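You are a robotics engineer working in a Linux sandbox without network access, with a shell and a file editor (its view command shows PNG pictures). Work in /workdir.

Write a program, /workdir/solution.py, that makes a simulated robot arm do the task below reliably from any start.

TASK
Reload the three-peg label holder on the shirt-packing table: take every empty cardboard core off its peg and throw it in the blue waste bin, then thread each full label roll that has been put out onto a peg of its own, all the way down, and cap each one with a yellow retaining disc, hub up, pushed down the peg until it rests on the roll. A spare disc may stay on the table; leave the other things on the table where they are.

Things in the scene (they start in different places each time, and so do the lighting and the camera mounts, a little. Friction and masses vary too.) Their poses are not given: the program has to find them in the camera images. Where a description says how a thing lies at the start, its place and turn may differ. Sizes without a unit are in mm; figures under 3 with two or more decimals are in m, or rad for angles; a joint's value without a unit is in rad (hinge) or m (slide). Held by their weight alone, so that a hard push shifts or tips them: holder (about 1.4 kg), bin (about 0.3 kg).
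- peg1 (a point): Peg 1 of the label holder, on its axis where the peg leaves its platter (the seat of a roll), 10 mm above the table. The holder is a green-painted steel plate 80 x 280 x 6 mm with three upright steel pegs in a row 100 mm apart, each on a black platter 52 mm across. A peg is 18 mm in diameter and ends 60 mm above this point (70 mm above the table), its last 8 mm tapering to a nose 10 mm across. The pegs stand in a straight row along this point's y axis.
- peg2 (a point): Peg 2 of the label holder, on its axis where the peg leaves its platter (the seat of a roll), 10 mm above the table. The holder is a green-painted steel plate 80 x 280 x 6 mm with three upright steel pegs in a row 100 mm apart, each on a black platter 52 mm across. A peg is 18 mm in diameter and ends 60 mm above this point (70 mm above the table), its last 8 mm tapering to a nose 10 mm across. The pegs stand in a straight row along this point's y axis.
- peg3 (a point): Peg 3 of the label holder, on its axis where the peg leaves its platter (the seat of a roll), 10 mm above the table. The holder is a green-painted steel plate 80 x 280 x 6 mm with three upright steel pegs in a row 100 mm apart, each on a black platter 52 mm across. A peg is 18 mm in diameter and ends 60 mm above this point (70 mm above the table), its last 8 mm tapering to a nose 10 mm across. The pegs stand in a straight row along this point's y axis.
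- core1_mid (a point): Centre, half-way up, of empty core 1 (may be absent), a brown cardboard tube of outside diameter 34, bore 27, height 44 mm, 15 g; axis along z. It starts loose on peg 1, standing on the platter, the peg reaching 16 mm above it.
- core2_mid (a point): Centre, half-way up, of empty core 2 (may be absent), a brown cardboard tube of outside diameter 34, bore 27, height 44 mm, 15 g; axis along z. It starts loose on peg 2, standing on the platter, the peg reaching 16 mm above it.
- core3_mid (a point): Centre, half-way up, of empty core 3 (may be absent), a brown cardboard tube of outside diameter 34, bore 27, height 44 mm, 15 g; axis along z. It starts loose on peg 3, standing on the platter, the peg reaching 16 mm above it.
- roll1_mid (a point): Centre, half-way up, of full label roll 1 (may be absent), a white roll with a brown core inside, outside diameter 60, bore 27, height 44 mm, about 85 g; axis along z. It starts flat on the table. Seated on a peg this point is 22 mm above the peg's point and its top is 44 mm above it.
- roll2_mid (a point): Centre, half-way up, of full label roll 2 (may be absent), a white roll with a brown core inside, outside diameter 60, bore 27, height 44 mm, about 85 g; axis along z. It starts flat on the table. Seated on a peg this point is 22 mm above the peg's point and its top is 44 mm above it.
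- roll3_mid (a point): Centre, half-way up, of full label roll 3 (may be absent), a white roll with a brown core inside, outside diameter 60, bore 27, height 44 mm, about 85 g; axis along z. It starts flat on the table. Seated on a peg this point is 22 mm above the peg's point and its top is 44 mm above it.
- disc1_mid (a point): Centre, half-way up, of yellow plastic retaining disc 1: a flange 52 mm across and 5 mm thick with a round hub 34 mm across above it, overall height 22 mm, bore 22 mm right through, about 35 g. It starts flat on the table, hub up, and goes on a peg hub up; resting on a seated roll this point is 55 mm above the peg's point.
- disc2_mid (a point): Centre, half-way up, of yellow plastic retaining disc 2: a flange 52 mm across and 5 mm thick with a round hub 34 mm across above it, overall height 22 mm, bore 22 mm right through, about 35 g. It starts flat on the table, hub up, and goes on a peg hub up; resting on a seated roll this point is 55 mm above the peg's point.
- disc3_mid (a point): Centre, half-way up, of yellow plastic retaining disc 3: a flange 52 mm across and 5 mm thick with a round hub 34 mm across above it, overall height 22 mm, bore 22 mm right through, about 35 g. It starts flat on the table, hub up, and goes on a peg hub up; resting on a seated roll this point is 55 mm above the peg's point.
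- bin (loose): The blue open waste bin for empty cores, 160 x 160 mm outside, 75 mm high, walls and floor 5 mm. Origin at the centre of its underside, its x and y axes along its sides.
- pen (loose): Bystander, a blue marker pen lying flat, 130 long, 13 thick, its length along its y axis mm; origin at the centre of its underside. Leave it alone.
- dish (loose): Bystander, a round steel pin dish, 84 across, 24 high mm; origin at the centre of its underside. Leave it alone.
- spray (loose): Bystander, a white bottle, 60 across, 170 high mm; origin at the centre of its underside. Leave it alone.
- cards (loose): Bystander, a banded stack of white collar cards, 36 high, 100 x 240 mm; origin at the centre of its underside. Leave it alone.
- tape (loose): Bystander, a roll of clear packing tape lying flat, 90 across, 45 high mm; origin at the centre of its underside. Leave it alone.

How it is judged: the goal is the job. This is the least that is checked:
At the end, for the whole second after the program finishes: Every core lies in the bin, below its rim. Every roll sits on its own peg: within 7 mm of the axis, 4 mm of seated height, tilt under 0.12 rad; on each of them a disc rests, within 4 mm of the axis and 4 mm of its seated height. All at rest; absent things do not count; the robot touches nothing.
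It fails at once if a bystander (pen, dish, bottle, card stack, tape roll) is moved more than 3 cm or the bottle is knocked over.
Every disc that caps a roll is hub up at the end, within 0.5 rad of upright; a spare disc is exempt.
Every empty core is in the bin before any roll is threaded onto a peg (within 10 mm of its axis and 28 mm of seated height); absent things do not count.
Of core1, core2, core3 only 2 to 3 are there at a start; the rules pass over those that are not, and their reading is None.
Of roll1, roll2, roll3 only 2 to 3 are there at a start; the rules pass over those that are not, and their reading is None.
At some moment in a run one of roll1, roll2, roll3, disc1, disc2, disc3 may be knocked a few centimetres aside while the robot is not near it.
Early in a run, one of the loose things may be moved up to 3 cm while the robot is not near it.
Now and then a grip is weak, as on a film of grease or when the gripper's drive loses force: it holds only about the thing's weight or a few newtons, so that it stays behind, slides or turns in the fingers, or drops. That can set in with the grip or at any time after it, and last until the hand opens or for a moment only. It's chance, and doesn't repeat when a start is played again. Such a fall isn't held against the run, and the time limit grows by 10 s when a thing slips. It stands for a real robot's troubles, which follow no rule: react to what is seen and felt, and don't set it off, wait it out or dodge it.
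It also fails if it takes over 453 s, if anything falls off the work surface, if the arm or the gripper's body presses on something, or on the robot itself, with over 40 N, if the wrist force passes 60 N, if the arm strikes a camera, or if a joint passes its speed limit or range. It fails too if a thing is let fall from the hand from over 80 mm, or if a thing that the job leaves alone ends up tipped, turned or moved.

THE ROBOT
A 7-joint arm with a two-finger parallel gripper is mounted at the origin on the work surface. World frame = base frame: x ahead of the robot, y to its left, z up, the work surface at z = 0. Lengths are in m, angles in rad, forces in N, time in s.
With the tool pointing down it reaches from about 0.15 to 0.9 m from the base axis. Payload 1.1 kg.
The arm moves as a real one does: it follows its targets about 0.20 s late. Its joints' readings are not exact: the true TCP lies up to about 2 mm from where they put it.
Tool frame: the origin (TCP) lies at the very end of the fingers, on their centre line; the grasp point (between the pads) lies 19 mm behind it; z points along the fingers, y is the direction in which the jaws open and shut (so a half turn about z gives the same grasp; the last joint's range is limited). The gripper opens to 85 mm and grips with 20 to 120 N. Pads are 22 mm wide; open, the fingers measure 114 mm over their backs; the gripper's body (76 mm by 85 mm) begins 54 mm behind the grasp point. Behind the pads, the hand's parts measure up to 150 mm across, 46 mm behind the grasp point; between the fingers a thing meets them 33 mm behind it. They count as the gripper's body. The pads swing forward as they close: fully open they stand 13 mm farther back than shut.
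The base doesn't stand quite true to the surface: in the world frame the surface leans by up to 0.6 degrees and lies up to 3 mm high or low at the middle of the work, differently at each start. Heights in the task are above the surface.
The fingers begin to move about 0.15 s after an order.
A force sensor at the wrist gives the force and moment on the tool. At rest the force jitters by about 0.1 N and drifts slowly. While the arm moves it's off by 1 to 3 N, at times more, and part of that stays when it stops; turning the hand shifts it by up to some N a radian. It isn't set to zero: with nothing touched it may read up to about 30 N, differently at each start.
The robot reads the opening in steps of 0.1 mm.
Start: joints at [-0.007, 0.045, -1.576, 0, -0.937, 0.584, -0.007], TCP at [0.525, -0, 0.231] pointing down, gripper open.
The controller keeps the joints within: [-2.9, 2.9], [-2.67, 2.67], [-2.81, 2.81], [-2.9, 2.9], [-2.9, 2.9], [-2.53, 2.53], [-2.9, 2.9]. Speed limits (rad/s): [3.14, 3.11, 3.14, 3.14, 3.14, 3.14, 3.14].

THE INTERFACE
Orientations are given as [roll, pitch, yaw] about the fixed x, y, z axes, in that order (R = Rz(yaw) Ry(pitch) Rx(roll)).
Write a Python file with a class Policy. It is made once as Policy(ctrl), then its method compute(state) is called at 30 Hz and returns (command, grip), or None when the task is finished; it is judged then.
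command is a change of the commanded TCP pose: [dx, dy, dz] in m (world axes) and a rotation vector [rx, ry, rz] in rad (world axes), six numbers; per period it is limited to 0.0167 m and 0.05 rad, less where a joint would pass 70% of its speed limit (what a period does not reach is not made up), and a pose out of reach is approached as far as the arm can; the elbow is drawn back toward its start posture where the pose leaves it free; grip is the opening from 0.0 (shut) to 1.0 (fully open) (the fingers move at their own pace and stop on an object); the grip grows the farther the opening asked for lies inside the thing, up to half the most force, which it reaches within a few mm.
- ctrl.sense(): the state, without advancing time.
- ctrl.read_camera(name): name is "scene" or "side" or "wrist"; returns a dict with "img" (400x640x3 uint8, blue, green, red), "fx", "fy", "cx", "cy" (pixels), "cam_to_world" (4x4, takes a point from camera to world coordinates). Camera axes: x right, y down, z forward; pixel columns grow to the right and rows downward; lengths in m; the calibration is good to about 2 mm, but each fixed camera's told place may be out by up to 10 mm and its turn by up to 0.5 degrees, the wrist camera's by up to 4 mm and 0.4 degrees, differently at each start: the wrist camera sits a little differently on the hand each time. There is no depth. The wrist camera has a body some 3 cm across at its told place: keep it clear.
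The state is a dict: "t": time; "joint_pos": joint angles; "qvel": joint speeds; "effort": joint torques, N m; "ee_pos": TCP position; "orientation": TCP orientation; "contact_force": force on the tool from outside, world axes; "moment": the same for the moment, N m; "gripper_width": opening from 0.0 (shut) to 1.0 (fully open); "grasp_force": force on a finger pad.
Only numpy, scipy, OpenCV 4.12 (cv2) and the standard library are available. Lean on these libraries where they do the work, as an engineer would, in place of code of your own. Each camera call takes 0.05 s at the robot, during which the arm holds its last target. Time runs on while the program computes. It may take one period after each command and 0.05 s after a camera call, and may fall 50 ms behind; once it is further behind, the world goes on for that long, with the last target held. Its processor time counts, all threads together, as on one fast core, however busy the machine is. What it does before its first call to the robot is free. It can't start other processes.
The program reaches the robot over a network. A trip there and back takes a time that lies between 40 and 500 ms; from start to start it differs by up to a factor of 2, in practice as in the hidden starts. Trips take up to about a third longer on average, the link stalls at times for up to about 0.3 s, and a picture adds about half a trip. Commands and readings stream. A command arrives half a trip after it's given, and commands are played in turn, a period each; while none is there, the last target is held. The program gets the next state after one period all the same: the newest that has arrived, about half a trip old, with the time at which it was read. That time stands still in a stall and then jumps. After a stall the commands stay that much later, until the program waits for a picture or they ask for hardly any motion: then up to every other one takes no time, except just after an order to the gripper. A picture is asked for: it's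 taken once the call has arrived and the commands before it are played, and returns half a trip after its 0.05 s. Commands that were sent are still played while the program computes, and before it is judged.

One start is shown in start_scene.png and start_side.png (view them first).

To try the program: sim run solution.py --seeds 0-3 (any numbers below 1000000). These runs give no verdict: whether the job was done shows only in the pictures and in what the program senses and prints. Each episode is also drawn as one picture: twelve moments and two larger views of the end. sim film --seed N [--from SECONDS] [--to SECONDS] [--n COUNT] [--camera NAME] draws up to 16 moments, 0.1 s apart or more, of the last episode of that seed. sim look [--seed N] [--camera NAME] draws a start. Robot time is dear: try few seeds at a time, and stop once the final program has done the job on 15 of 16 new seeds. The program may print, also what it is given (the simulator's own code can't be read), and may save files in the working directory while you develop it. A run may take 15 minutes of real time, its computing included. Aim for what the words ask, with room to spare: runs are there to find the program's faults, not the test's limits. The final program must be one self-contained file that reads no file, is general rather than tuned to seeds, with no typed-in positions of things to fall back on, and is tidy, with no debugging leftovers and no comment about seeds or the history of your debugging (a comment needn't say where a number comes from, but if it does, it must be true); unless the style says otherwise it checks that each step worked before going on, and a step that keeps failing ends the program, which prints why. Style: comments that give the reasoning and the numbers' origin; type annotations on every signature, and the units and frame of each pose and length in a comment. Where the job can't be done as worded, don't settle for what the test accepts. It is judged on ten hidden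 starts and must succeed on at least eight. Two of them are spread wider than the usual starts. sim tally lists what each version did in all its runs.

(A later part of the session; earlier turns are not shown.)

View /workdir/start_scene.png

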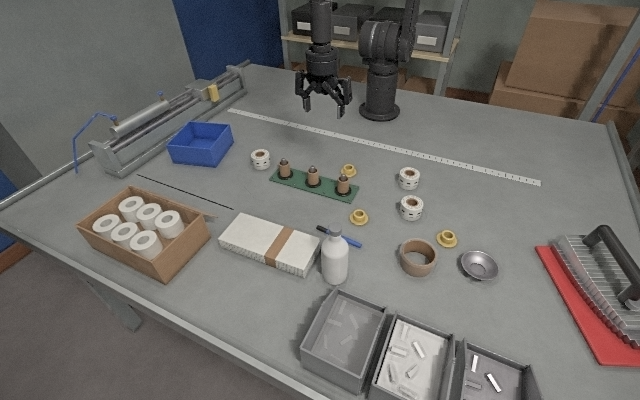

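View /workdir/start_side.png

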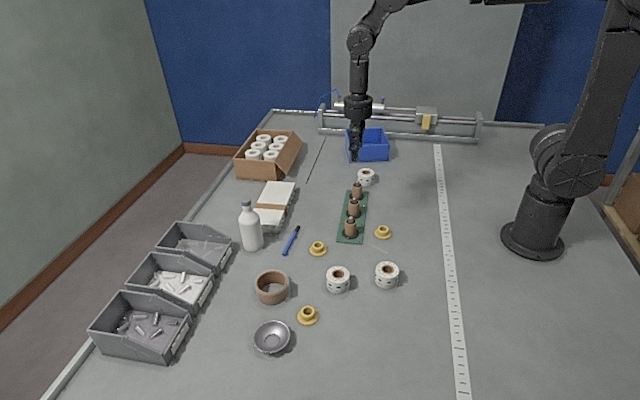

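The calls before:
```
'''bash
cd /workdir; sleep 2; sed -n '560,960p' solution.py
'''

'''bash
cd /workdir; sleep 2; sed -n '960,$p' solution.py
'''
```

```text
        return np.concatenate([view.project(marks[i], view.told @ mount) - pixel
                               for view, i, pixel in seen] + [0.2 * x])

    x, good = np.zeros(len(spread)), np.zeros(0, bool)
    for reach in (0.016, 0.004):  # first as far as the told mount can be out, then narrowly
        seen = [(view, *mark) for view in views for mark in find_screws(view, holder, reach)]
        if len(seen) < 12:
            break
        for loss, scale in (("soft_l1", 1.0), ("cauchy", 0.4)):
            result = least_squares(misses, x, args=(seen,), loss=loss, f_scale=scale, max_nfev=30)
            x = result.x
        good = np.linalg.norm(result.fun[:-len(x)].reshape(-1, 2), axis=1) < 1.0
        rig.mount_error, rig.table, holder = unpack(x)
        for view in views:
            view.update()
    if good.sum() >= 12 and good.mean() > 0.75:
        return holder
    rig.mount_error, rig.table = before
    return None


def refit_holder(view: View, holder: Array, reach: float) -> Optional[Array]:
    """The holder's pose (table frame) from one close view, if within reach (m) of the pose given.

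    Screws more than 1.2 px off are dropped in turn. It takes three to show a real move; two can
    only confirm the pose to 2 mm. With fewer the answer is None.
    """
    def place(x: Array) -> Array:
        return holder @ flat_pose(x[0] / 1e3, x[1] / 1e3, x[2] / 100)

    seen = find_screws(view, holder, reach)
    while len(seen) >= 2:
        marks, pixels = SCREWS[[i for i, _ in seen]], np.array([pixel for _, pixel in seen])
        result = least_squares(lambda x: (view.project(apply(place(x), marks)) - pixels).ravel(),
                               np.zeros(3), loss="soft_l1", f_scale=0.5)
        misses = np.linalg.norm(result.fun.reshape(-1, 2), axis=1)
        if misses.max() < 1.2 and (len(seen) > 2 or np.abs(result.x).max() < 2.0):
            return place(result.x)
        del seen[int(misses.argmax())]
    return None


def fit_bin(views: Sequence[View], guess: Array) -> Optional[Array]:
    """The bin's pose (table frame) from its blue outline, starting at a guess; None if unseen."""
    sights = [(view, outline) for view in views
              for outline, middle in view.patches(BIN, BIN_TOP / 2, 0.1)
              if gap(middle, guess[:3, 3]) < 0.11]
    if not sights:
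        return None
    found = fit_outline(sights, BIN, lambda d: guess @ flat_pose(d[0] / 1e3, d[1] / 1e3, d[2] / 100),
                        [0.02] * 3)
    return found.pose if found.misfit < 5.0 else None


# ---------------------------------------------------------------- bystanders
@dataclass
class Obstacle:
    """An upright prism to keep the hand away from."""
    corners: Array  # m, table frame; the convex hull of their x, y is its footprint
    top: float      # m above the table


def edge_directions(image: Array) -> tuple[Array, Array]:
    """Cosine and sine of twice each edge's direction, fading to zero where there is no edge.

    The strength is capped so that a faint full outline beats a few glaring lines.
    """
    gx, gy = (cv2.Sobel(image, cv2.CV_32F, *order) for order in ((1, 0), (0, 1)))
    xx, yy, xy = (cv2.transform(a * b, np.ones((1, 3))) for a, b in ((gx, gx), (gy, gy), (gx, gy)))
    return (xx - yy) / (xx + yy + 0.03), 2 * xy / (xx + yy + 0.03)


def ring_scores(views: Sequence[View], radius: float, z: float) -> Array:
    """For each table map cell, how well (up to 1) edges form a level ring there at height z (m)."""
    cos, sin, count = 0.0, 0.0, 0.0
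    for view in views:
        flat, clear = (view.from_above(layer, (*MAP_ORIGIN, z), MAP_STEP, MAP_SIZE)
                       for layer in (view.smooth, view.clear))
        clear = cv2.erode(clear, None).astype(np.float32)
        c, s = edge_directions(flat)
        cos, sin, count = cos + c * clear, sin + s * clear, count + clear
    half = int(radius / MAP_STEP) + 2
    rows, cols = np.mgrid[-half:half + 1, -half:half + 1]
    ring = np.abs(np.hypot(rows, cols) - radius / MAP_STEP) < 0.7
    twice = 2 * np.arctan2(rows, cols)
    return sum(cv2.filter2D(layer / np.maximum(count, 1), -1, np.float32(ring * wave / ring.sum()))
               for layer, wave in ((cos, np.cos(twice)), (sin, np.sin(twice))))


def find_bottle(views: Sequence[View]) -> Array:
    """Where (m, table frame) the edges in all views best match the bottle's sides and cap.

    The body's height, 110 mm, and the cap's radius, 14 mm, were read from pictures.
    """
    step = 0.005
    rows, cols = np.mgrid[:MAP_SIZE[1] * MAP_STEP:step, :MAP_SIZE[0] * MAP_STEP:step]
    feet = np.float32(np.dstack([cols + MAP_ORIGIN[0], rows + MAP_ORIGIN[1], 0 * rows]))
    total = np.zeros(rows.shape, np.float32)
    for view in views:
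        cos, sin = (cv2.GaussianBlur(layer * view.clear, (0, 0), 1.0)
                    for layer in edge_directions(view.smooth))
        across = np.cross(feet - view.camera[:3, 3], UP)
        across *= 0.030 / (np.linalg.norm(across, axis=2, keepdims=True) + 1e-9)
        lines = [[view.project(feet + side * across + z * UP) for z in (0.0, 0.110)] for side in (1, -1)]
        cap = [view.project(feet + point) for point in circle(0.014, 0.170, 8)]
        stretches = [(a, b, a + t * (b - a)) for a, b in lines for t in np.linspace(0.1, 0.9, 6)]
        stretches += [(cap[i - 2], cap[i], cap[i - 1]) for i in range(len(cap))]
        score = np.zeros_like(total)
        for a, b, at in stretches:
            dx, dy = np.moveaxis(np.float32(b - a), 2, 0)
            score += (view.sample(cos, at) * (dy * dy - dx * dx)
                      - view.sample(sin, at) * 2 * dx * dy) / (dx * dx + dy * dy + 1e-9)
        # A fixed camera sees it whole and so counts for more, but may place it 15 mm off.
        if not view.on_wrist:
            score = 1.5 * cv2.dilate(score, np.ones((7, 7)))
        total += score
    col, row = cv2.minMaxLoc(total)[3]
    return feet[row, col].astype(float)


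def find_bystanders(wrist: Sequence[View], fixed: Sequence[View],
                    known: Sequence[Array], slack: float) -> list[Obstacle]:
    """The dish, tape, pen, cards and bottle as obstacles; known is the solids of all the rest.

    Everything is in m in the table frame. The known solids are left hidden in the views.
    slack (m) widens the bottle, the one thing tall enough to meet the hand's body.
    """
    found = []

    # Dish and tape look alike from above, so both get the tape's larger size and some slack.
    taken: list[tuple[int, int]] = []
    cells = np.meshgrid(*(np.arange(n) * MAP_STEP + low for n, low in zip(MAP_SIZE, MAP_ORIGIN)))
    for radius, z in ((0.042, 0.024), (0.045, 0.045)):
        score = ring_scores(wrist, radius, z)
        score[np.hypot(*cells) > 0.88] = 0  # beyond the hand's reach, where more round things lie
        for cell in taken:
            cv2.circle(score, cell, int(0.06 / MAP_STEP), 0, -1)
        taken.append(cv2.minMaxLoc(score)[3])
        x, y = np.array(taken[-1]) * MAP_STEP + MAP_ORIGIN
        found.append(Obstacle(circle(0.048, 0.0, 16) + (x, y, 0.0), 0.045))

    # The pen's blue barrel and the cards' brown band give a line and a heading. Neither is in
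    # the middle: the pen goes on into a black cap, and more of the white cards lies on one side.
    # Patch sizes and offsets (m, patch frame) were read from pictures.
    grey = [view.grey for view in wrist]
    for colour, z, patch, half, offset, probe, sign, top in (
            ("blue", 0.007, (0.013, 0.100), (0.008, 0.068), (0.0, 0.015), (0.0, 0.065), -1, 0.013),
            ("brown", 0.036, (0.032, 0.104), (0.125, 0.056), (0.038, 0.0), (0.120, 0.0), 1, 0.036)):
        where = find_rectangle(wrist, colour, z, patch, 0.6)
        if where is None:
            continue
        ends = apply(where, [(side * probe[0], side * probe[1], 0.0) for side in (1, -1)])
        shade = wrist[0].sample(table_map(wrist, grey, z), (ends[:, :2] - MAP_ORIGIN) / MAP_STEP)
        side = sign if shade[0] > shade[1] else -sign
        outline = box((-half[0], half[0]), (-half[1], half[1]), (0.0,)) + side * np.r_[offset, 0.0]
        found.append(Obstacle(apply(where, outline), top))

    # A roll is as wide as the bottle, and several in a row could pass for it.
    for view in (*wrist, *fixed):
        for solid in known:
            view.hide(solid)
    return found + [Obstacle(find_bottle([*wrist, *fixed]) + circle(0.035 + slack, 0.0, 16), 0.170)]


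def clearance(points: Array, obstacles: Sequence[Obstacle]) -> Array:
    """Least distance (m) from any obstacle for each set in points (m, table frame, sets x n x 3)."""
    flat = points.reshape(-1, 3)
    room = np.full(len(flat), 0.1)
    for obstacle in obstacles:
        low, high = obstacle.corners[:, :2].min(0) - 0.04, obstacle.corners[:, :2].max(0) + 0.04
        near = np.flatnonzero((flat[:, 2] < obstacle.top + 0.04)
                              & ((flat[:, :2] > low) & (flat[:, :2] < high)).all(1))
        if len(near):
            beside = hull_distance(flat[near, :2], obstacle.corners[:, :2])
            room[near] = np.minimum(room[near], np.maximum(beside, flat[near, 2] - obstacle.top))
    return room.reshape(points.shape[:2]).min(1)


# ---------------------------------------------------------------- the arm
PERIOD = 1 / 30
ARM_LAG = 0.25    # s; the arm's 0.2 s and a little
FAST = 0.40       # m/s; the controller allows 0.5
TURN_RATE = 1.35  # rad/s; the controller allows 1.5
SQUEEZE = 0.007   # m that the order lies inside a thing's stated width; gives about 57 N
NIP = 0.0022      # m, likewise, for a light grip; across their facets things are 1.8 mm narrower
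FIRM = 15.0       # N on a pad; a sound grip is never under 20


class Setback(Exception):
    """A step did not work; the job looks again and retries."""


class Slip(Setback):
    """The grip did not hold."""


class Failure(Exception):
    """The job cannot go on."""


class Arm:
    """Smooth moves, the jaws and the cameras. Poses are the tool's, in the table frame."""

    def __init__(self, ctrl: Any, state: dict) -> None:
        self.ctrl, self.state = ctrl, state
        self.sent = self.reported()     # world frame: the sum of all commands so far
        self.opening = FULL_OPENING     # m, as last ordered
        self.holding = False
        self.trips: deque[float] = deque(maxlen=9)  # s; the latest network round trips
        self.rig = Rig(np.linalg.inv(self.sent) @ np.array(self.shoot("wrist")["cam_to_world"]))

    def reported(self) -> Array:
        """The tool's pose in the world frame, as the robot last reported it."""
        turn = Rotation.from_euler("xyz", self.state["orientation"]).as_rotvec()
        return pose(self.state["ee_pos"], turn)

    @property
    def tool(self) -> Array:
        """Where the tool was last reported (table frame)."""
        return np.linalg.inv(self.rig.table) @ self.reported()

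    @property
    def target(self) -> Array:
        """Where the tool has been told to be (table frame)."""
        return np.linalg.inv(self.rig.table) @ self.sent

    @property
    def width(self) -> float:
        """The measured opening (m)."""
        return float(self.state["gripper_width"]) * FULL_OPENING

    @property
    def force(self) -> Array:
        """The wrist sensor's reading (N, world axes); only its changes mean anything."""
        return np.array(self.state["contact_force"])

    def shoot(self, camera: str) -> dict:
        """Take a picture. The wait, a trip and a half plus 0.05 s, also times the network."""
        asked = self.ctrl.sense()["t"]
        shot = self.ctrl.read_camera(camera)
        self.state = self.ctrl.sense()
        self.trips.append(max(self.state["t"] - asked - 0.05, 0.06) / 1.3)
        return shot

    def look(self) -> Steps:
        """Let the arm catch up and return a wrist view, which carries its own pose."""
        yield from self.wait(0.45)
        return View(self.shoot("wrist"), self.rig, self.width)

    def send(self, command: Array) -> Steps:
        """One period's command (m and rad, world axes), with a watch on what is carried."""
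        yield command, self.opening / FULL_OPENING
        if self.holding and self.width < self.opening + 0.001:  # nothing stops the jaws any more
            self.holding = False
            raise Slip("it slipped out of the fingers")

    def wait(self, seconds: float) -> Steps:
        """Hold still."""
        for _ in range(round(seconds / PERIOD)):
            yield from self.send(np.zeros(6))

    def catch_up(self) -> Steps:
        """Wait until the readings are from after the last command took effect."""
        due = self.state["t"] + float(np.median(self.trips)) + ARM_LAG
        while self.state["t"] < due:
            yield from self.wait(PERIOD)

    def settle(self) -> Steps:
        """Wait until the arm is at rest (joints under 0.01 rad/s), or for 1.5 s more at most."""
        yield from self.catch_up()
        for _ in range(45):
            if np.abs(self.state["qvel"]).max() < 0.01:
                return
            yield from self.wait(PERIOD)

    def trim(self) -> Steps:
        """Come to rest in free air and take that pose as the commanded one."""
        yield from self.settle()
        self.sent = self.reported()

    def arrive(self) -> Steps:
        """Wait until the arm is at its target, and make up what the controller has clipped.

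        Errors under 2.5 mm are left alone: they are stiction, which the next move shakes out.
        """
        goal = self.target
        for _ in range(3):
            for _ in range(45):
                off = np.abs(self.reported() - self.sent)
                if off[:3, 3].max() < 0.0025 and off[:3, :3].max() < 0.01:
                    return
                yield from self.wait(PERIOD)
            yield from self.trim()
            yield from self.glide(goal)
        raise Setback("the arm can't get there")

    def glide(self, goal: Array, speed: float = FAST,
              stop: Optional[Callable[[], bool]] = None) -> Steps:
        """Go straight to goal (table frame) at up to speed (m/s); True if stop() cut it short."""
        start, end = self.sent, self.rig.table @ goal
        shift = end[:3, 3] - start[:3, 3]
        # The heading turns the way that keeps the last joint in range, even past half a turn.
        spin = wrist_angle(end) - wrist_angle(start)
        turn = bearing(end) - bearing(start) - spin
        unturned = pose((0, 0, 0), -turn * UP) @ end
        lean = Rotation.from_matrix(unturned[:3, :3] @ start[:3, :3].T).as_rotvec()
        # A smoothstep peaks at 1.5 times its mean speed and at 6 d / T^2, held here to 1.2 m/s^2;
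        # the last joint stays under the 2.2 rad/s at which the controller would clip;
        # leaning moves the whole arm and that joint too, so it counts double.
        distance, leaning = np.linalg.norm(shift), 2 * np.linalg.norm(lean)
        angle = np.hypot(turn, leaning)
        duration = max(1.5 * distance / speed, np.sqrt(6 * distance / 1.2), np.sqrt(6 * angle / 5.0),
                       1.5 * angle / TURN_RATE, 1.5 * (abs(spin) + leaning) / 1.7, PERIOD)
        u = np.linspace(0, 1, int(np.ceil(duration / PERIOD)) + 1)[1:]
        for s in u * u * (3 - 2 * u):
            now = pose((0, 0, 0), s * turn * UP) @ pose((0, 0, 0), s * lean) @ start
            now[:3, 3] = start[:3, 3] + s * shift
            step = Rotation.from_matrix(now[:3, :3] @ self.sent[:3, :3].T).as_rotvec()
            command, self.sent = np.r_[now[:3, 3] - self.sent[:3, 3], step], now
            yield from self.send(command)
            if stop is not None and stop():
                return True
        return False

    def release(self, opening: float) -> Steps:
        """Open the jaws to this width (m) and wait for them."""
        self.holding, self.opening = False, min(opening, FULL_OPENING)
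        yield from self.catch_up()
        for _ in range(30):
            if self.width > self.opening - 0.002:
                return
            yield from self.wait(PERIOD)

    def close(self, waist: float) -> Steps:
        """Close on a thing of this width (m) and check by feel that it is held.

        The pads swing forward as they squeeze, which would press the thing on the table with up
        to 40 N. So it is only nipped at first, and squeezed once it is lifted 5 mm.
        """
        for opening in np.linspace(self.opening, waist - NIP, 8):
            self.opening = float(opening)
            yield from self.wait(PERIOD)
        yield from self.wait(0.45)
        yield from self.glide(pose(0.005 * UP) @ self.target)
        yield from self.wait(0.2)
        self.opening = waist - SQUEEZE
        yield from self.wait(0.1)
        yield from self.catch_up()
        if not waist - SQUEEZE + 0.0015 < self.width < waist + 0.003:
            raise Setback(f"the jaws closed to {self.width * 1e3:.0f} mm, not {waist * 1e3:.0f}")
        if self.state["grasp_force"] < FIRM:
            raise Slip("the grip is weak")
        self.holding = True


# ---------------------------------------------------------------- the job
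CLEAR_Z = 0.098   # m; clears all but the bottle, with 22 mm to spare over a capped peg
HIGH_Z = 0.195    # m; clears the bottle too
HOVER_Z = 0.118   # m; TCP height for a close look
CARRY = 0.30      # m/s with a load, so that one that slips out is not flung far
# Survey poses: TCP x, y, z (m, table frame) and yaw. Their pictures overlap and cover the arm's
# reach to 0.6 m either side; looking from opposite headings also exposes the camera's offset.
SURVEY = [(0.55, -0.44, 0.38, -np.pi / 2), (0.55, -0.17, 0.38, -np.pi / 2),
          (0.55, 0.11, 0.38, -np.pi / 2), (0.55, 0.49, 0.38, np.pi / 2),
          (0.55, 0.21, 0.38, np.pi / 2)]
# More of them, square to those, for something that has fallen and shows only from one side.
SEARCH = [(0.68, 0.25, 0.32, 0.0), (0.68, -0.25, 0.32, 0.0),
          (0.32, -0.25, 0.32, 0.0), (0.32, 0.25, 0.32, 0.0)]
PLAY = 0.014      # m that the jaws open beyond a thing's width to go around it
LEAN = (-1.0, 0.75)  # rad; pitches at which the hand's body and its camera still clear the table
UPRIGHT = 0.35    # rad; a thing turned less than this in the fingers can still be threaded
BLOCKED = 12.0    # N; well above the 3 N the sensor is off by in motion
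TOUCH = 4.0       # N; well above a roll's weight and what the sensor keeps after a move
TRIES = 10        # steps in a row without progress that end the job; a setback takes two
SEARCHES = 2      # surveys in a row that may be spent on a missing thing


def lean_in_hand(in_hand: Array) -> float:
    """How far (rad) a held thing's axis (tool frame) leans toward the camera from upright."""
    return float(np.arctan2(in_hand[0, 2], -in_hand[2, 2]))


def righting(thing: Thing, in_hand: Array) -> tuple[float, float]:
    """The pitch (rad) at which to set a held thing down, and how far (rad) that falls short.

    The hand can't lean far enough to right an upside-down disc at once, so the first pass lays
    it on its side.
    """
    lean = lean_in_hand(in_hand)
    aim = np.sign(lean) * DISC_LEANING if thing.tilt > 2.6 else 0.0
    pitch = float(np.clip(aim - lean, *LEAN))
    return pitch, float(abs(lean + pitch - aim))


def carrying(in_hand: Array, centre: Array, yaw: float, pitch: float) -> Array:
    """The tool pose that puts a held thing's centre at a point (m); both in the table frame."""
    tool = tool_pose((0, 0, 0), yaw, pitch)
    return pose(centre - apply(tool, in_hand[:3, 3])) @ tool


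class Job:
```

```text
class Job:
    """What is known of the table, and the steps of the task. All in the table frame."""

    def __init__(self, ctrl: Any, state: dict) -> None:
        self.arm = Arm(ctrl, state)
        self.holder = np.eye(4)
        self.bin = np.eye(4)
        self.calibrated = False
        self.threading = False              # set once every core is known to be in the bin
        self.pegs = ["bare"] * 3            # each a key of PEG_SOLIDS
        self.loose: list[Thing] = []        # what lies on the table
        self.bystanders: list[Obstacle] = []
        self.total = {CORE: 2, ROLL: 2, DISC: 3}  # the fewest there can be; raised as more are seen
        self.binned = 0                     # cores in the bin
        self.bin_fill = np.zeros((0, 3))    # m; points of the bin's floor that cores cover
        self.load: Optional[Thing] = None   # the thing last reached for, where it then lay
        self.in_hand = np.eye(4)            # its pose in the tool frame while it is held
        self.mishap = np.zeros(3)           # m; where the hand was at the last setback
        self.attempts = 0                   # steps since the last progress
        self.searches = 0                   # surveys for a missing thing since then

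    def say(self, text: str) -> None:
        """Print a line of the run's log."""
        print(f"{self.arm.state['t']:6.1f} s  {text}")

    def peg(self, index: int) -> Array:
        """A peg's foot (m, table frame)."""
        return apply(self.holder, (0.0, PEG_Y[index], 0.0))

    def count(self, kind: Kind) -> int:
        """How many things of a kind are accounted for."""
        states = {CORE: ("core",), ROLL: ("roll", "capped"), DISC: ("capped",)}[kind]
        return (sum(state in states for state in self.pegs) + (self.binned if kind is CORE else 0)
                + sum(thing.kind is kind for thing in self.loose))

    # ------------------------------------------------------------ planning
    def solids(self) -> list[Array]:
        """Convex bounds (m, table frame) of the loose things, the pegs and the bin."""
        return ([apply(thing.pose, thing.kind.solid) for thing in self.loose]
                + [self.peg(i) + PEG_SOLIDS[state] for i, state in enumerate(self.pegs)]
                + [apply(self.bin, BIN.solid)])

    def rooms(self, tools: Sequence[Array], points: Array, spare: Optional[Array] = None) -> Array:
        """Clearance (m) of points (tool frame) at each tool pose, ignoring what is at spare (m)."""
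        obstacles = [*self.bystanders, Obstacle(apply(self.holder, PLATE), SEAT)]
        obstacles += [Obstacle(solid, solid[:, 2].max()) for solid in self.solids()
                      if spare is None or gap(solid.mean(0), spare) > 0.015]
        return clearance(np.array([apply(tool, points) for tool in tools]), obstacles)

    def best_pose(self, point: Array, opening: float, yaw: float) -> tuple[Array, float]:
        """The upright tool pose with its TCP at point (m) that leaves most room, and that room (m).

        Room beyond 12 mm is worth nothing more; among equals the heading nearest to yaw wins.
        """
        turns = np.arange(-31, 32) * 0.1
        tools = [tool_pose(point, yaw + turn) for turn in turns]
        room = self.rooms(tools, hand_points(opening), point)
        best = np.argmax(np.minimum(room, 0.012) - 0.002 * np.abs(turns) + [reachable(t) for t in tools])
        return tools[best], float(room[best])

    def plan_grasp(self, thing: Thing) -> tuple[Array, float, float]:
        """The tool pose (table frame) to grasp a thing, its width (m) there, and the room (m) left."""
        kind = thing.kind
        if thing.tilt < 0.12:
            tool, room = self.best_pose(thing.pos + kind.grip_z * UP, kind.waist + PLAY,
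                                        yaw_of(self.holder))
            return tool, kind.waist, room
        # The jaws go across a tipped thing's axis, and the hand leans the way the thing does, so
        # that leaning back stands it up. A tipped disc is taken by its flange.
        waist, middle, depth = kind.waist, thing.pos, 0.012 if kind is ROLL else 0.007
        if thing.tilt < 0.6:
            middle, depth = apply(thing.pose, kind.grip_z * UP), 0.0
        elif kind is DISC:
            waist, middle = FLANGE_WAIST, apply(thing.pose, FLANGE_Z * UP)
        heading = np.arctan2(thing.pose[1, 2], thing.pose[0, 2])
        # Which way it leans hardly matters for a thing that is upside down.
        turns = np.arange(12) * np.pi / 6 if thing.tilt > 2.9 else (0.0, np.pi)
        tools, costs = [], []
        for turn in turns:
            for pitch in [0.0] if kind is CORE else np.linspace(*LEAN, 8):
                tool = pose(middle) @ tool_pose((0, 0, 0), heading + turn, pitch) @ pose(depth * UP)
                in_hand = np.linalg.inv(tool) @ thing.pose
                short = abs(lean_in_hand(in_hand)) if thing.tilt < 0.6 else righting(thing, in_hand)[1]
                tools.append(tool)
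                # Costs are in m of room given up; a shortfall over 0.8 rad would topple back.
                costs.append(0.02 * short + 0.004 * abs(pitch) + 0.05 * (short > 0.8) + (not reachable(tool)))
        room = self.rooms(tools, hand_points(waist + PLAY), thing.pos)
        best = np.argmax(np.minimum(room, 0.020) - costs)
        return tools[best], waist, float(room[best])

    def hang(self, tool: Array) -> float:
        """How far (m) the load reaches below the TCP at a tool pose (table frame)."""
        if not self.arm.holding:
            return 0.0
        return max(float(tool[2, 3] - apply(tool @ self.in_hand, self.load.kind.solid)[:, 2].min()), 0.0)

    def travel(self, goal: Array) -> Steps:
        """Go up, across and down to goal (table frame), over the bottle if it is in the way."""
        arm, start = self.arm, self.arm.target
        hang = max(self.hang(start), self.hang(goal))
        ends = np.array([(*p[:2, 3], max(p[2, 3], CLEAR_Z + hang), bearing(p) - wrist_angle(p), pitch_of(p))
                         for p in (start, goal)])
        hand = np.r_[hand_points(arm.opening + PLAY), circle(0.030, hang, 8)]
        sweep = np.array([apply(tool_pose(way[:3], *way[3:]), hand) for way in np.linspace(*ends, 30)])
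        room = clearance(sweep, [other for other in self.bystanders if other.top > CLEAR_Z])
        if room.min() < min(0.020, room[0] - 0.002, room[-1] - 0.002):
            ends[:, 2] = np.maximum(ends[:, 2], HIGH_Z + hang)
        for waypoint in (raised(start, ends[0, 2]), raised(goal, ends[1, 2]), goal):
            if not np.allclose(waypoint, arm.target, atol=1e-5):
                yield from arm.glide(waypoint, CARRY if arm.holding else FAST)

    # ------------------------------------------------------------ looking
    def look_from(self, poses: Sequence[Sequence[float]]) -> Steps:
        """Wrist views from TCP x, y, z (m, table frame) and yaw, all of them above the bottle."""
        arm, views = self.arm, []
        if arm.target[2, 3] < HIGH_Z - 0.005:
            yield from arm.glide(raised(arm.target, HIGH_Z))
        arm.opening = FULL_OPENING  # the fingers hide least when wide apart
        for *position, yaw in poses:
            yield from arm.glide(tool_pose(position, yaw))
            views.append((yield from arm.look()))
        return views

    def look_at_holder(self, rough: Array, earlier: Sequence[View]) -> Steps:
        """Find the holder exactly, from near its rough pose, and read the pegs.

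        The first time, it also serves to calibrate the camera, along with the earlier views.
        """
        turns = (0.0,) if self.calibrated else (np.pi / 2, 0.0)
        views = yield from self.look_from([(*rough[:2, 3], HIGH_Z, yaw_of(rough) + t) for t in turns])
        if not self.calibrated:  # the start pose sags half a millimetre from its target
            yield from self.arm.trim()
        holder = (refit_holder(views[-1], rough, 0.012) if self.calibrated
                  else calibrate([*earlier, *views], rough))
        if holder is None:
            raise Setback("the holder's screws are not where its plate puts them")
        self.holder, self.calibrated = holder, True
        self.pegs = [self.read_peg(views[-1], i) for i in range(3)]

    def survey(self) -> Steps:
        """Look over the whole table and rebuild what is known of it."""
        arm = self.arm
        views = yield from self.look_from(SURVEY[:1])  # to one side, where the arm hides little
        fixed = [View(arm.shoot(name), arm.rig, None) for name in ("scene", "side")]
        views += yield from self.look_from(SURVEY[1:])
        if not self.calibrated:
            arm.rig.hue_border = hue_border(views)
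        plate = find_rectangle(views, "green", PLATE_TOP, (2 * PLATE_HALF[0], 2 * PLATE_HALF[1]), 0.3)
        if plate is None:
            raise Setback("the holder is not to be seen")
        yield from self.look_at_holder(plate, views)
        # Seen aslant, the bin's walls make its patch some 20 mm wider than it is.
        guess = find_rectangle(views, "blue", BIN_TOP / 2, (0.18, 0.18), 0.3)
        found = None if guess is None else fit_bin(views, guess)
        if found is None:
            raise Setback("the bin is not to be seen")
        self.bin = found
        self.find_loose(views)
        for kind in (CORE, ROLL, DISC):
            self.total[kind] = max(self.total[kind], self.count(kind))
            if self.count(kind) < self.total[kind] and not (kind is CORE and self.threading):
                yield from self.search(kind, views)
        self.threading = self.threading or self.binned == self.total[CORE]
        # Early on the bottle may still be moved by up to 3 cm.
        self.bystanders = find_bystanders(views, fixed, [*self.solids(), apply(self.holder, PLATE)],
                                          0.0 if self.threading else 0.025)
        self.say(f"pegs: {', '.join(self.pegs)}; on the table: "
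                 + (", ".join(thing.kind.name for thing in self.loose) or "nothing"))

    def find_loose(self, views: Sequence[View]) -> None:
        """List the rolls and discs that stand on the table, each from the view it fits best.

        True ones fit to about 0.2 px. Anything on the holder or in the bin is not loose.
        """
        seen = [thing for view in views for kind in (ROLL, DISC)
                for thing in find_upright(view, kind, 0.0, close=False)
                if thing.misfit < 0.3 or thing.misfit < 0.7 and (kind is DISC or is_white(view, thing))]
        self.loose = []
        for thing in sorted(seen, key=lambda t: t.misfit):
            on_holder, in_bin = (np.abs(apply(np.linalg.inv(frame), thing.pos)[:2])
                                 for frame in (self.holder, self.bin))
            if ((on_holder > np.add(PLATE_HALF, 0.015)).any() and in_bin.max() > BIN_HALF
                    and all(gap(thing.pos, other.pos) > 0.04 for other in self.loose)):
                self.loose.append(thing)

    def unexplained(self, view: View, kind: Kind) -> list[tuple[Array, Array]]:
        """Outline and middle (m, table frame) of the likely patches that nothing known explains."""
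        known = [apply(t.pose, t.kind.solid) for t in self.loose if t.kind.colour == kind.colour]
        known += [self.peg(i) + PEG_SOLIDS[state] for i, state in enumerate(self.pegs)
                  if kind is not DISC or state == "capped"]
        known = [view.project(solid) for solid in (*known, apply(self.bin, BIN.solid))]
        return [(outline, middle) for outline, middle in view.patches(kind, 0.025, 0.8)
                if all(np.mean(hull_distance(outline, solid) < 3) < 0.8 for solid in known)]

    def search(self, kind: Kind, views: Sequence[View]) -> Steps:
        """Find a thing that is unaccounted for, starting near the last setback."""
        if kind is CORE and self.load is not None and (yield from self.look_in_bin()):
            return
        tried: list[Array] = []
        for wider in (False, True):
            if wider:
                views = yield from self.look_from(SEARCH)
            places = [middle for view in views for _, middle in self.unexplained(view, kind)
                      if 0.2 < np.hypot(*middle[:2]) < 0.8]  # within reach
            for place in sorted(places, key=lambda p: gap(p, self.mishap)):
                if len(tried) < 2 + wider and all(gap(place, other) > 0.05 for other in tried):
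                    tried.append(place)
                    thing = yield from self.inspect(kind, place)
                    if thing is not None:
                        self.loose.append(thing)
                        return

    def inspect(self, kind: Kind, place: Array) -> Steps:
        """See from three sides how a thing near place (m) lies; returns it, or None if not there."""
        yaw = float(np.arctan2(place[1], place[0]))
        around = apply(flat_pose(place[0], place[1], yaw),
                       [(0.0, 0.13, HIGH_Z), (0.07, 0.0, HIGH_Z), (0.0, -0.13, HIGH_Z)])
        sights, middles = [], []
        for view in (yield from self.look_from([(*point, yaw) for point in around])):
            near = [patch for patch in self.unexplained(view, kind) if gap(patch[1], place) < 0.07]
            if near:
                outline, middle = max(near, key=lambda patch: cv2.contourArea(np.float32(patch[0])))
                sights.append((view, outline))
                middles.append(middle)
        if len(sights) < 2:
            return None
        thing = fit_any_way_up(sights, kind, np.mean(middles, axis=0))
        if thing.misfit > 1.5 or not 0.0 < thing.pos[2] < 0.11:
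            return None
        self.say(f"found a {kind.name} tilted by {np.degrees(thing.tilt):.0f} degrees")
        return thing

    def read_peg(self, view: View, index: int) -> str:
        """What a close view shows on a peg."""
        foot = self.peg(index)
        if not self.threading:
            # Where a core would show, leaving out the peg and its brass collar, over 0.9 is brown
            # with a core and up to 0.2 without, even if a fallen one lies just behind.
            wall = view.project(foot + np.concatenate([circle(0.015, z)
                                                       for z in np.linspace(0.012, ROLL_TOP, 8)]))
            for part in (cylinder(0.014, SEAT, 0.012), cylinder(0.010, SEAT, PEG_TOP)):
                wall = wall[hull_distance(wall, view.project(foot + part)) > 0]
            return "core" if view.sample(view.mask("brown"), wall).mean() > 0.55 else "bare"
        # Seated means within the play of the bore, and at the right height as near as can be seen.
        for state, kind, base, play in (("capped", DISC, ROLL_TOP, 0.004), ("roll", ROLL, SEAT, 0.007)):
            for thing in find_upright(view, kind, base, close=True):
                ray = thing.pos - view.camera[:3, 3]
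                high = thing.pos[2] - base - kind.half
                seated = thing.pos - ray * high / ray[2]
< truncated lines 250-286 >
...+ 1
        self.progress(f"{self.binned} of {self.total[CORE]} cores in the bin")
        return True

    def look_at_thing(self, thing: Thing) -> Steps:
        """Hover over a thing and refresh its pose, and its neighbours', which may have been knocked."""
        yield from self.travel(raised(self.plan_grasp(thing)[0], HOVER_Z))
        view = yield from self.arm.look()
        seen = [fit for kind in (ROLL, DISC) for fit in find_upright(view, kind, 0.0, close=True)
                if all(gap(fit.pos, self.peg(i)) > 0.035 for i in range(3))]
        # Nearest pairs first, so that a knocked thing is not mistaken for one that stayed put.
        pairs = sorted(((gap(old.pos, fit.pos), old, fit) for old in self.loose for fit in seen
                        if old.kind is fit.kind and old.flat), key=lambda pair: pair[0])
        paired: list[Thing] = []
        for moved, old, fit in pairs:
            usable = old is thing or (fit.flat and fit.misfit < 1.0)
            if usable and moved < 0.10 and old not in paired and fit not in paired:
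                # Its size and the table frame tell its height about equally well, so split them.
                z = fit.kind.half + np.clip((fit.pos[2] - fit.kind.half) / 2, -0.002, 0.002)
                old.pose = pose(view.on_plane(view.project(fit.pos), z)) if fit.flat else fit.pose
                old.misfit = fit.misfit
                paired += [old, fit]
        if thing not in paired:
            raise Setback(f"the {thing.kind.name} is not where it was")
        if not thing.flat or thing.misfit > 1.0:
            self.loose.remove(thing)
            found = yield from self.inspect(thing.kind, view.on_plane(view.project(thing.pos), 0.025))
            if found is None:
                raise Setback(f"can't make out how the {thing.kind.name} lies")
            thing.pose = found.pose
            self.loose.append(thing)

    # ------------------------------------------------------------ handling
    def descend(self, goal: Array, speed: float) -> Steps:
        """Go down to goal (table frame) at up to speed (m/s); if blocked, back off and say so."""
        arm = self.arm
        start, rest = arm.target, arm.force

        def blocked() -> bool:
            return bool(np.linalg.norm(arm.force - rest) > BLOCKED)

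        stopped = yield from arm.glide(goal, speed, blocked)
        if not stopped:
            yield from arm.catch_up()
        if stopped or blocked():
            yield from arm.glide(start)
            raise Setback("something is in the way")

    def press(self, goal: Array, above: float) -> Steps:
        """Feel the way down from above (m) over goal (table frame) until the load bears on something.

        The readings come late and the arm is stiff, some 10 N/mm, so it goes in steps and waits
        for each. It gives up 4 mm below goal: a weak grip lets the load slide, so nothing is felt.
        """
        arm = self.arm
        rest = arm.force
        for height in np.arange(above - 0.0015, -0.0046, -0.0015):
            yield from arm.glide(pose(height * UP) @ goal, 0.02)
            yield from arm.catch_up()
            if (arm.force - rest)[2] > TOUCH:
                return

    def grip(self, thing: Thing, grasp: Array, waist: float) -> Steps:
        """Go to the grasp pose (table frame) from above and close on a thing that is waist (m) wide."""
        arm = self.arm
        arm.opening = waist + PLAY
        hover = raised(grasp, max(HOVER_Z, grasp[2, 3] + 0.06))
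        yield from self.travel(hover)
        yield from arm.arrive()
        self.load, self.in_hand = thing, np.linalg.inv(grasp) @ thing.pose
        yield from self.descend(grasp, 0.15)
        yield from arm.close(waist)

    def pick(self, thing: Thing) -> Steps:
        """Take a thing from the table."""
        yield from self.grip(thing, *self.plan_grasp(thing)[:2])
        self.loose.remove(thing)

    def let_go(self) -> Steps:
        """Open the jaws just enough, and rise to a hover."""
        arm = self.arm
        yield from arm.release(arm.width + PLAY)
        yield from arm.glide(raised(arm.target, max(arm.target[2, 3], HOVER_Z)))

    def put_down(self, doubt: float) -> Steps:
        """Stand the load on a free part of the table, as upright as the hand can lean.

        doubt (m) is how much lower it may hang than is thought.
        """
        arm, kind = self.arm, self.load.kind
        pitch, _ = righting(self.load, self.in_hand)
        tools = []
        for spot in box(np.arange(0.32, 0.63, 0.05), np.arange(-0.30, 0.46, 0.05), (0.0,)):
            # Leaning sideways takes only the forearm's roll; leaning in line would fold the arm.
            for turn in (1.2, -1.2) if abs(pitch) > UPRIGHT else (0.0,):
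                tool = carrying(self.in_hand, spot, np.arctan2(spot[1], spot[0]) + turn, pitch)
                tools.append(raised(tool, self.hang(tool)))
        room = self.rooms(tools, np.r_[hand_points(arm.opening + 2 * PLAY), apply(self.in_hand, kind.solid)])
        far = np.array([gap(tool[:3, 3], arm.target[:3, 3]) for tool in tools])
        goal = tools[np.argmax(np.minimum(room, 0.05) - 0.03 * far + [reachable(t) for t in tools])]
        yield from self.travel(raised(goal, CLEAR_Z + goal[2, 3]))
        yield from arm.arrive()
        yield from self.descend(pose(doubt * UP) @ goal, 0.10)
        yield from self.press(goal, doubt)
        yield from self.let_go()
        self.loose.append(Thing(kind, pose((*apply(goal, self.in_hand[:3, 3])[:2], kind.half))))
        self.say(f"set the {kind.name} down to take it afresh")

    def drop_in_bin(self) -> Steps:
        """Let the held core go over the emptiest part of the bin."""
        arm = self.arm
        yield from self.look_at_bin()
        yield from arm.arrive()
        spots = np.array([(x, 0.0, 0.0) for x in (0.042, -0.042, 0.0)])  # bin frame; jaws along y
        crowd = [np.sum(np.linalg.norm((self.bin_fill - spot)[:, :2], axis=1) < 0.020) for spot in spots]
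        release = tool_pose(apply(self.bin, spots[np.argmin(crowd)]), yaw_of(self.bin))
        # 28 mm over the floor: well inside the walls, yet clear even if the core has slid down.
        release = raised(release, BIN_WALL + self.hang(release) + 0.028)
        yield from arm.glide(raised(release, CLEAR_Z + self.hang(release)), CARRY)
        yield from self.descend(release, 0.15)
        yield from self.let_go()
        if not (yield from self.look_in_bin()):
            raise Setback("the core is not to be seen in the bin")

    def clear_peg(self, index: int) -> Steps:
        """Take the core off a peg to the bin. Closing the jaws centres it, so they aim at the peg."""
        self.arm.opening = CORE.waist + PLAY
        core = Thing(CORE, pose(self.peg(index) + (SEAT + CORE.half) * UP))
        yield from self.travel(raised(self.plan_grasp(core)[0], HOVER_Z))
        yield from self.look_at_peg(index)
        if self.pegs[index] != "core":
            raise Setback(f"there is no core on peg {index + 1} after all")
        core.pose = pose(self.peg(index) + (SEAT + CORE.half) * UP)
        yield from self.grip(core, *self.plan_grasp(core)[:2])
        yield from self.drop_in_bin()
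        self.pegs[index] = "bare"

    def clear_stray(self, core: Thing) -> Steps:
        """Take a fallen core to the bin."""
        yield from self.pick(core)
        yield from self.drop_in_bin()

    def thread(self, thing: Thing, index: int) -> Steps:
        """Put a roll on a bare peg, or a disc on the roll there."""
        arm, kind = self.arm, thing.kind
        base, result = (SEAT, "roll") if kind is ROLL else (ROLL_TOP, "capped")
        if thing.flat:
            arm.opening = kind.waist + PLAY
            yield from self.look_at_thing(thing)
            if not thing.flat:
                return  # choose again: another may be easier, and this one may then be spare
        yield from self.pick(thing)
        if thing.tilt > UPRIGHT:
            yield from self.put_down(0.008)
            return

        seat = (base + kind.half) * UP
        tool, _ = self.best_pose(self.peg(index) + seat + kind.grip_z * UP, kind.waist + PLAY,
                                 yaw_of(self.holder))
        yield from self.travel(raised(tool, CLEAR_Z + self.hang(tool)))
        view = yield from arm.look()
        # The same picture shows how the thing sits in the fingers and where the peg is.
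        scenery = view.clear.copy()
        for other in self.loose:
            if other.kind is DISC and kind is DISC:  # yellow behind yellow would spoil the outline
                view.hide(apply(other.pose, DISC.solid))
        in_hand = fit_in_hand(view, kind, self.in_hand)
        if in_hand is not None:
            self.in_hand = in_hand
        lean = lean_in_hand(self.in_hand)
        if in_hand is None or abs(lean) > UPRIGHT:
            raise Setback(f"the {kind.name} has turned in the fingers")
        view.clear = scenery
        view.hide(apply(view.tool @ in_hand, kind.solid))
        holder = refit_holder(view, self.holder, 0.007)
        self.holder = self.holder if holder is None else holder  # the load may hide too much of it

        # A lean under 0.1 rad is within both the measuring error and the play of the bore.
        seated = carrying(in_hand, self.peg(index) + seat, yaw_of(tool), -lean * (abs(lean) > 0.1))
        to_tip = PEG_TOP - base
        yield from arm.arrive()
        yield from arm.glide(pose((to_tip + 0.015) * UP) @ seated)
        yield from self.descend(pose((to_tip + 0.003) * UP) @ seated, 0.06)
        # Only 3 mm onto the nose at first: a miss then gives a push of some 30 N, not a crash.
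        yield from self.descend(pose((to_tip - 0.003) * UP) @ seated, 0.02)
        yield from self.descend(pose(0.002 * UP) @ seated, 0.06)
        yield from self.press(seated, 0.002)
        yield from self.let_go()
        yield from self.look_at_peg(index)
        if self.pegs[index] != result:
            raise Setback(f"the {kind.name} does not sit right on peg {index + 1}")
        self.progress(f"{kind.name} on peg {index + 1}")

    # ------------------------------------------------------------ the whole task
    def progress(self, text: str) -> None:
        """Note a step that is done and checked."""
        self.attempts = self.searches = 0
        self.say(text)

    def awkward(self, thing: Thing) -> int:
        """0 for a thing that is easy to take, 1 if it is hemmed in, 2 if it must be stood up first."""
        return 2 if thing.tilt > UPRIGHT else int(self.plan_grasp(thing)[2] < 0.003)

    def crowded(self, index: int, thing: Thing) -> bool:
        """Whether something other than this thing has fallen where a roll goes on that peg."""
        return any(hull_distance(self.peg(index)[None, :2], apply(t.pose, t.kind.solid)[:, :2])[0] < 0.036
                   for t in self.loose if t is not thing)

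    def next_step(self) -> Optional[Steps]:
        """The next thing to do, given what is known; None when nothing is left."""
        if not self.threading:
            strays = [thing for thing in self.loose if thing.kind is CORE]
            if strays:
                return self.clear_stray(strays[0])
            if "core" in self.pegs:
                return self.clear_peg(self.pegs.index("core"))
            if self.binned < self.total[CORE]:
                return self.look_again(CORE)
            return self.survey()  # confirms that no core is left, and sees what has been moved
        for kind, state in ((ROLL, "bare"), (DISC, "roll")):
            choices = [(self.awkward(thing), thing) for thing in self.loose if thing.kind is kind]
            pairs = [(self.crowded(i, thing), rank, gap(thing.pos, self.peg(i)), thing, i)
                     for rank, thing in choices for i in range(3) if self.pegs[i] == state]
            if pairs:
                return self.thread(*min(pairs, key=lambda pair: pair[:3])[3:])
        if "roll" in self.pegs:
            return self.look_again(DISC)
        if "bare" in self.pegs and self.count(ROLL) < self.total[ROLL]:
            return self.look_again(ROLL)
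        return None

    def look_again(self, kind: Kind) -> Steps:
        """Survey once more for a thing that is needed and was not found."""
        self.searches += 1
        if self.searches > SEARCHES:
            raise Failure(f"a {kind.name} is nowhere to be seen")
        yield from self.survey()

    def recover(self, reason: Setback) -> Steps:
        """Get the hand empty and free, then look again as widely as is needed."""
        arm, thing = self.arm, self.load
        self.mishap = arm.tool[:3, 3]
        yield from self.put_down(0.020) if arm.holding else self.let_go()
        if isinstance(reason, Slip) and gap(self.mishap, thing.pos) < 0.015:
            # It stayed behind or fell straight back. What stood on a peg or flat on the table
            # gets a close look before each grasp anyway; anything else is inspected now.
            if thing.kind is CORE and any(gap(thing.pos, self.peg(i)) < 0.01 for i in range(3)):
                return
            self.loose = [other for other in self.loose if other is not thing]
            if thing.kind is CORE or not thing.flat:
                thing = yield from self.inspect(thing.kind, thing.pos)
            if thing is not None:
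                self.loose.append(thing)
                return
        yield from self.survey()

    def run(self) -> Steps:
        """Do the task. It is done when nothing is left to do after a last look at the holder."""
        step, trouble, checked = self.survey(), "things are missing", False
        while True:
            self.attempts += 1
            if self.attempts > TRIES:
                if self.arm.holding:
                    yield from self.put_down(0.020)
                raise Failure(f"no progress in {TRIES} attempts; last: {trouble}")
            try:
                yield from step
                step = self.next_step()
                if step is None and checked:
                    break
                checked = step is None
                step = step or self.look_at_holder(self.holder, [])
            except Setback as reason:
                self.say(f"setback: {reason}")
                step, trouble, checked = self.recover(reason), str(reason), False
        self.say(f"done; pegs: {', '.join(self.pegs)}; {self.binned} cores in the bin")


class Policy:
    """Plays the job one control period at a time."""

    def __init__(self, ctrl: Any) -> None:
        self.job = Job(ctrl, ctrl.sense())
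        self.steps = self.job.run()

    def compute(self, state: dict) -> Optional[tuple[Array, float]]:
        """The next (command, grip), or None when the job is done or given up."""
        self.job.arm.state = state
        try:
            return next(self.steps, None)
        except (Failure, Setback) as reason:
            self.job.say(f"giving up: {reason}")
            return None
```

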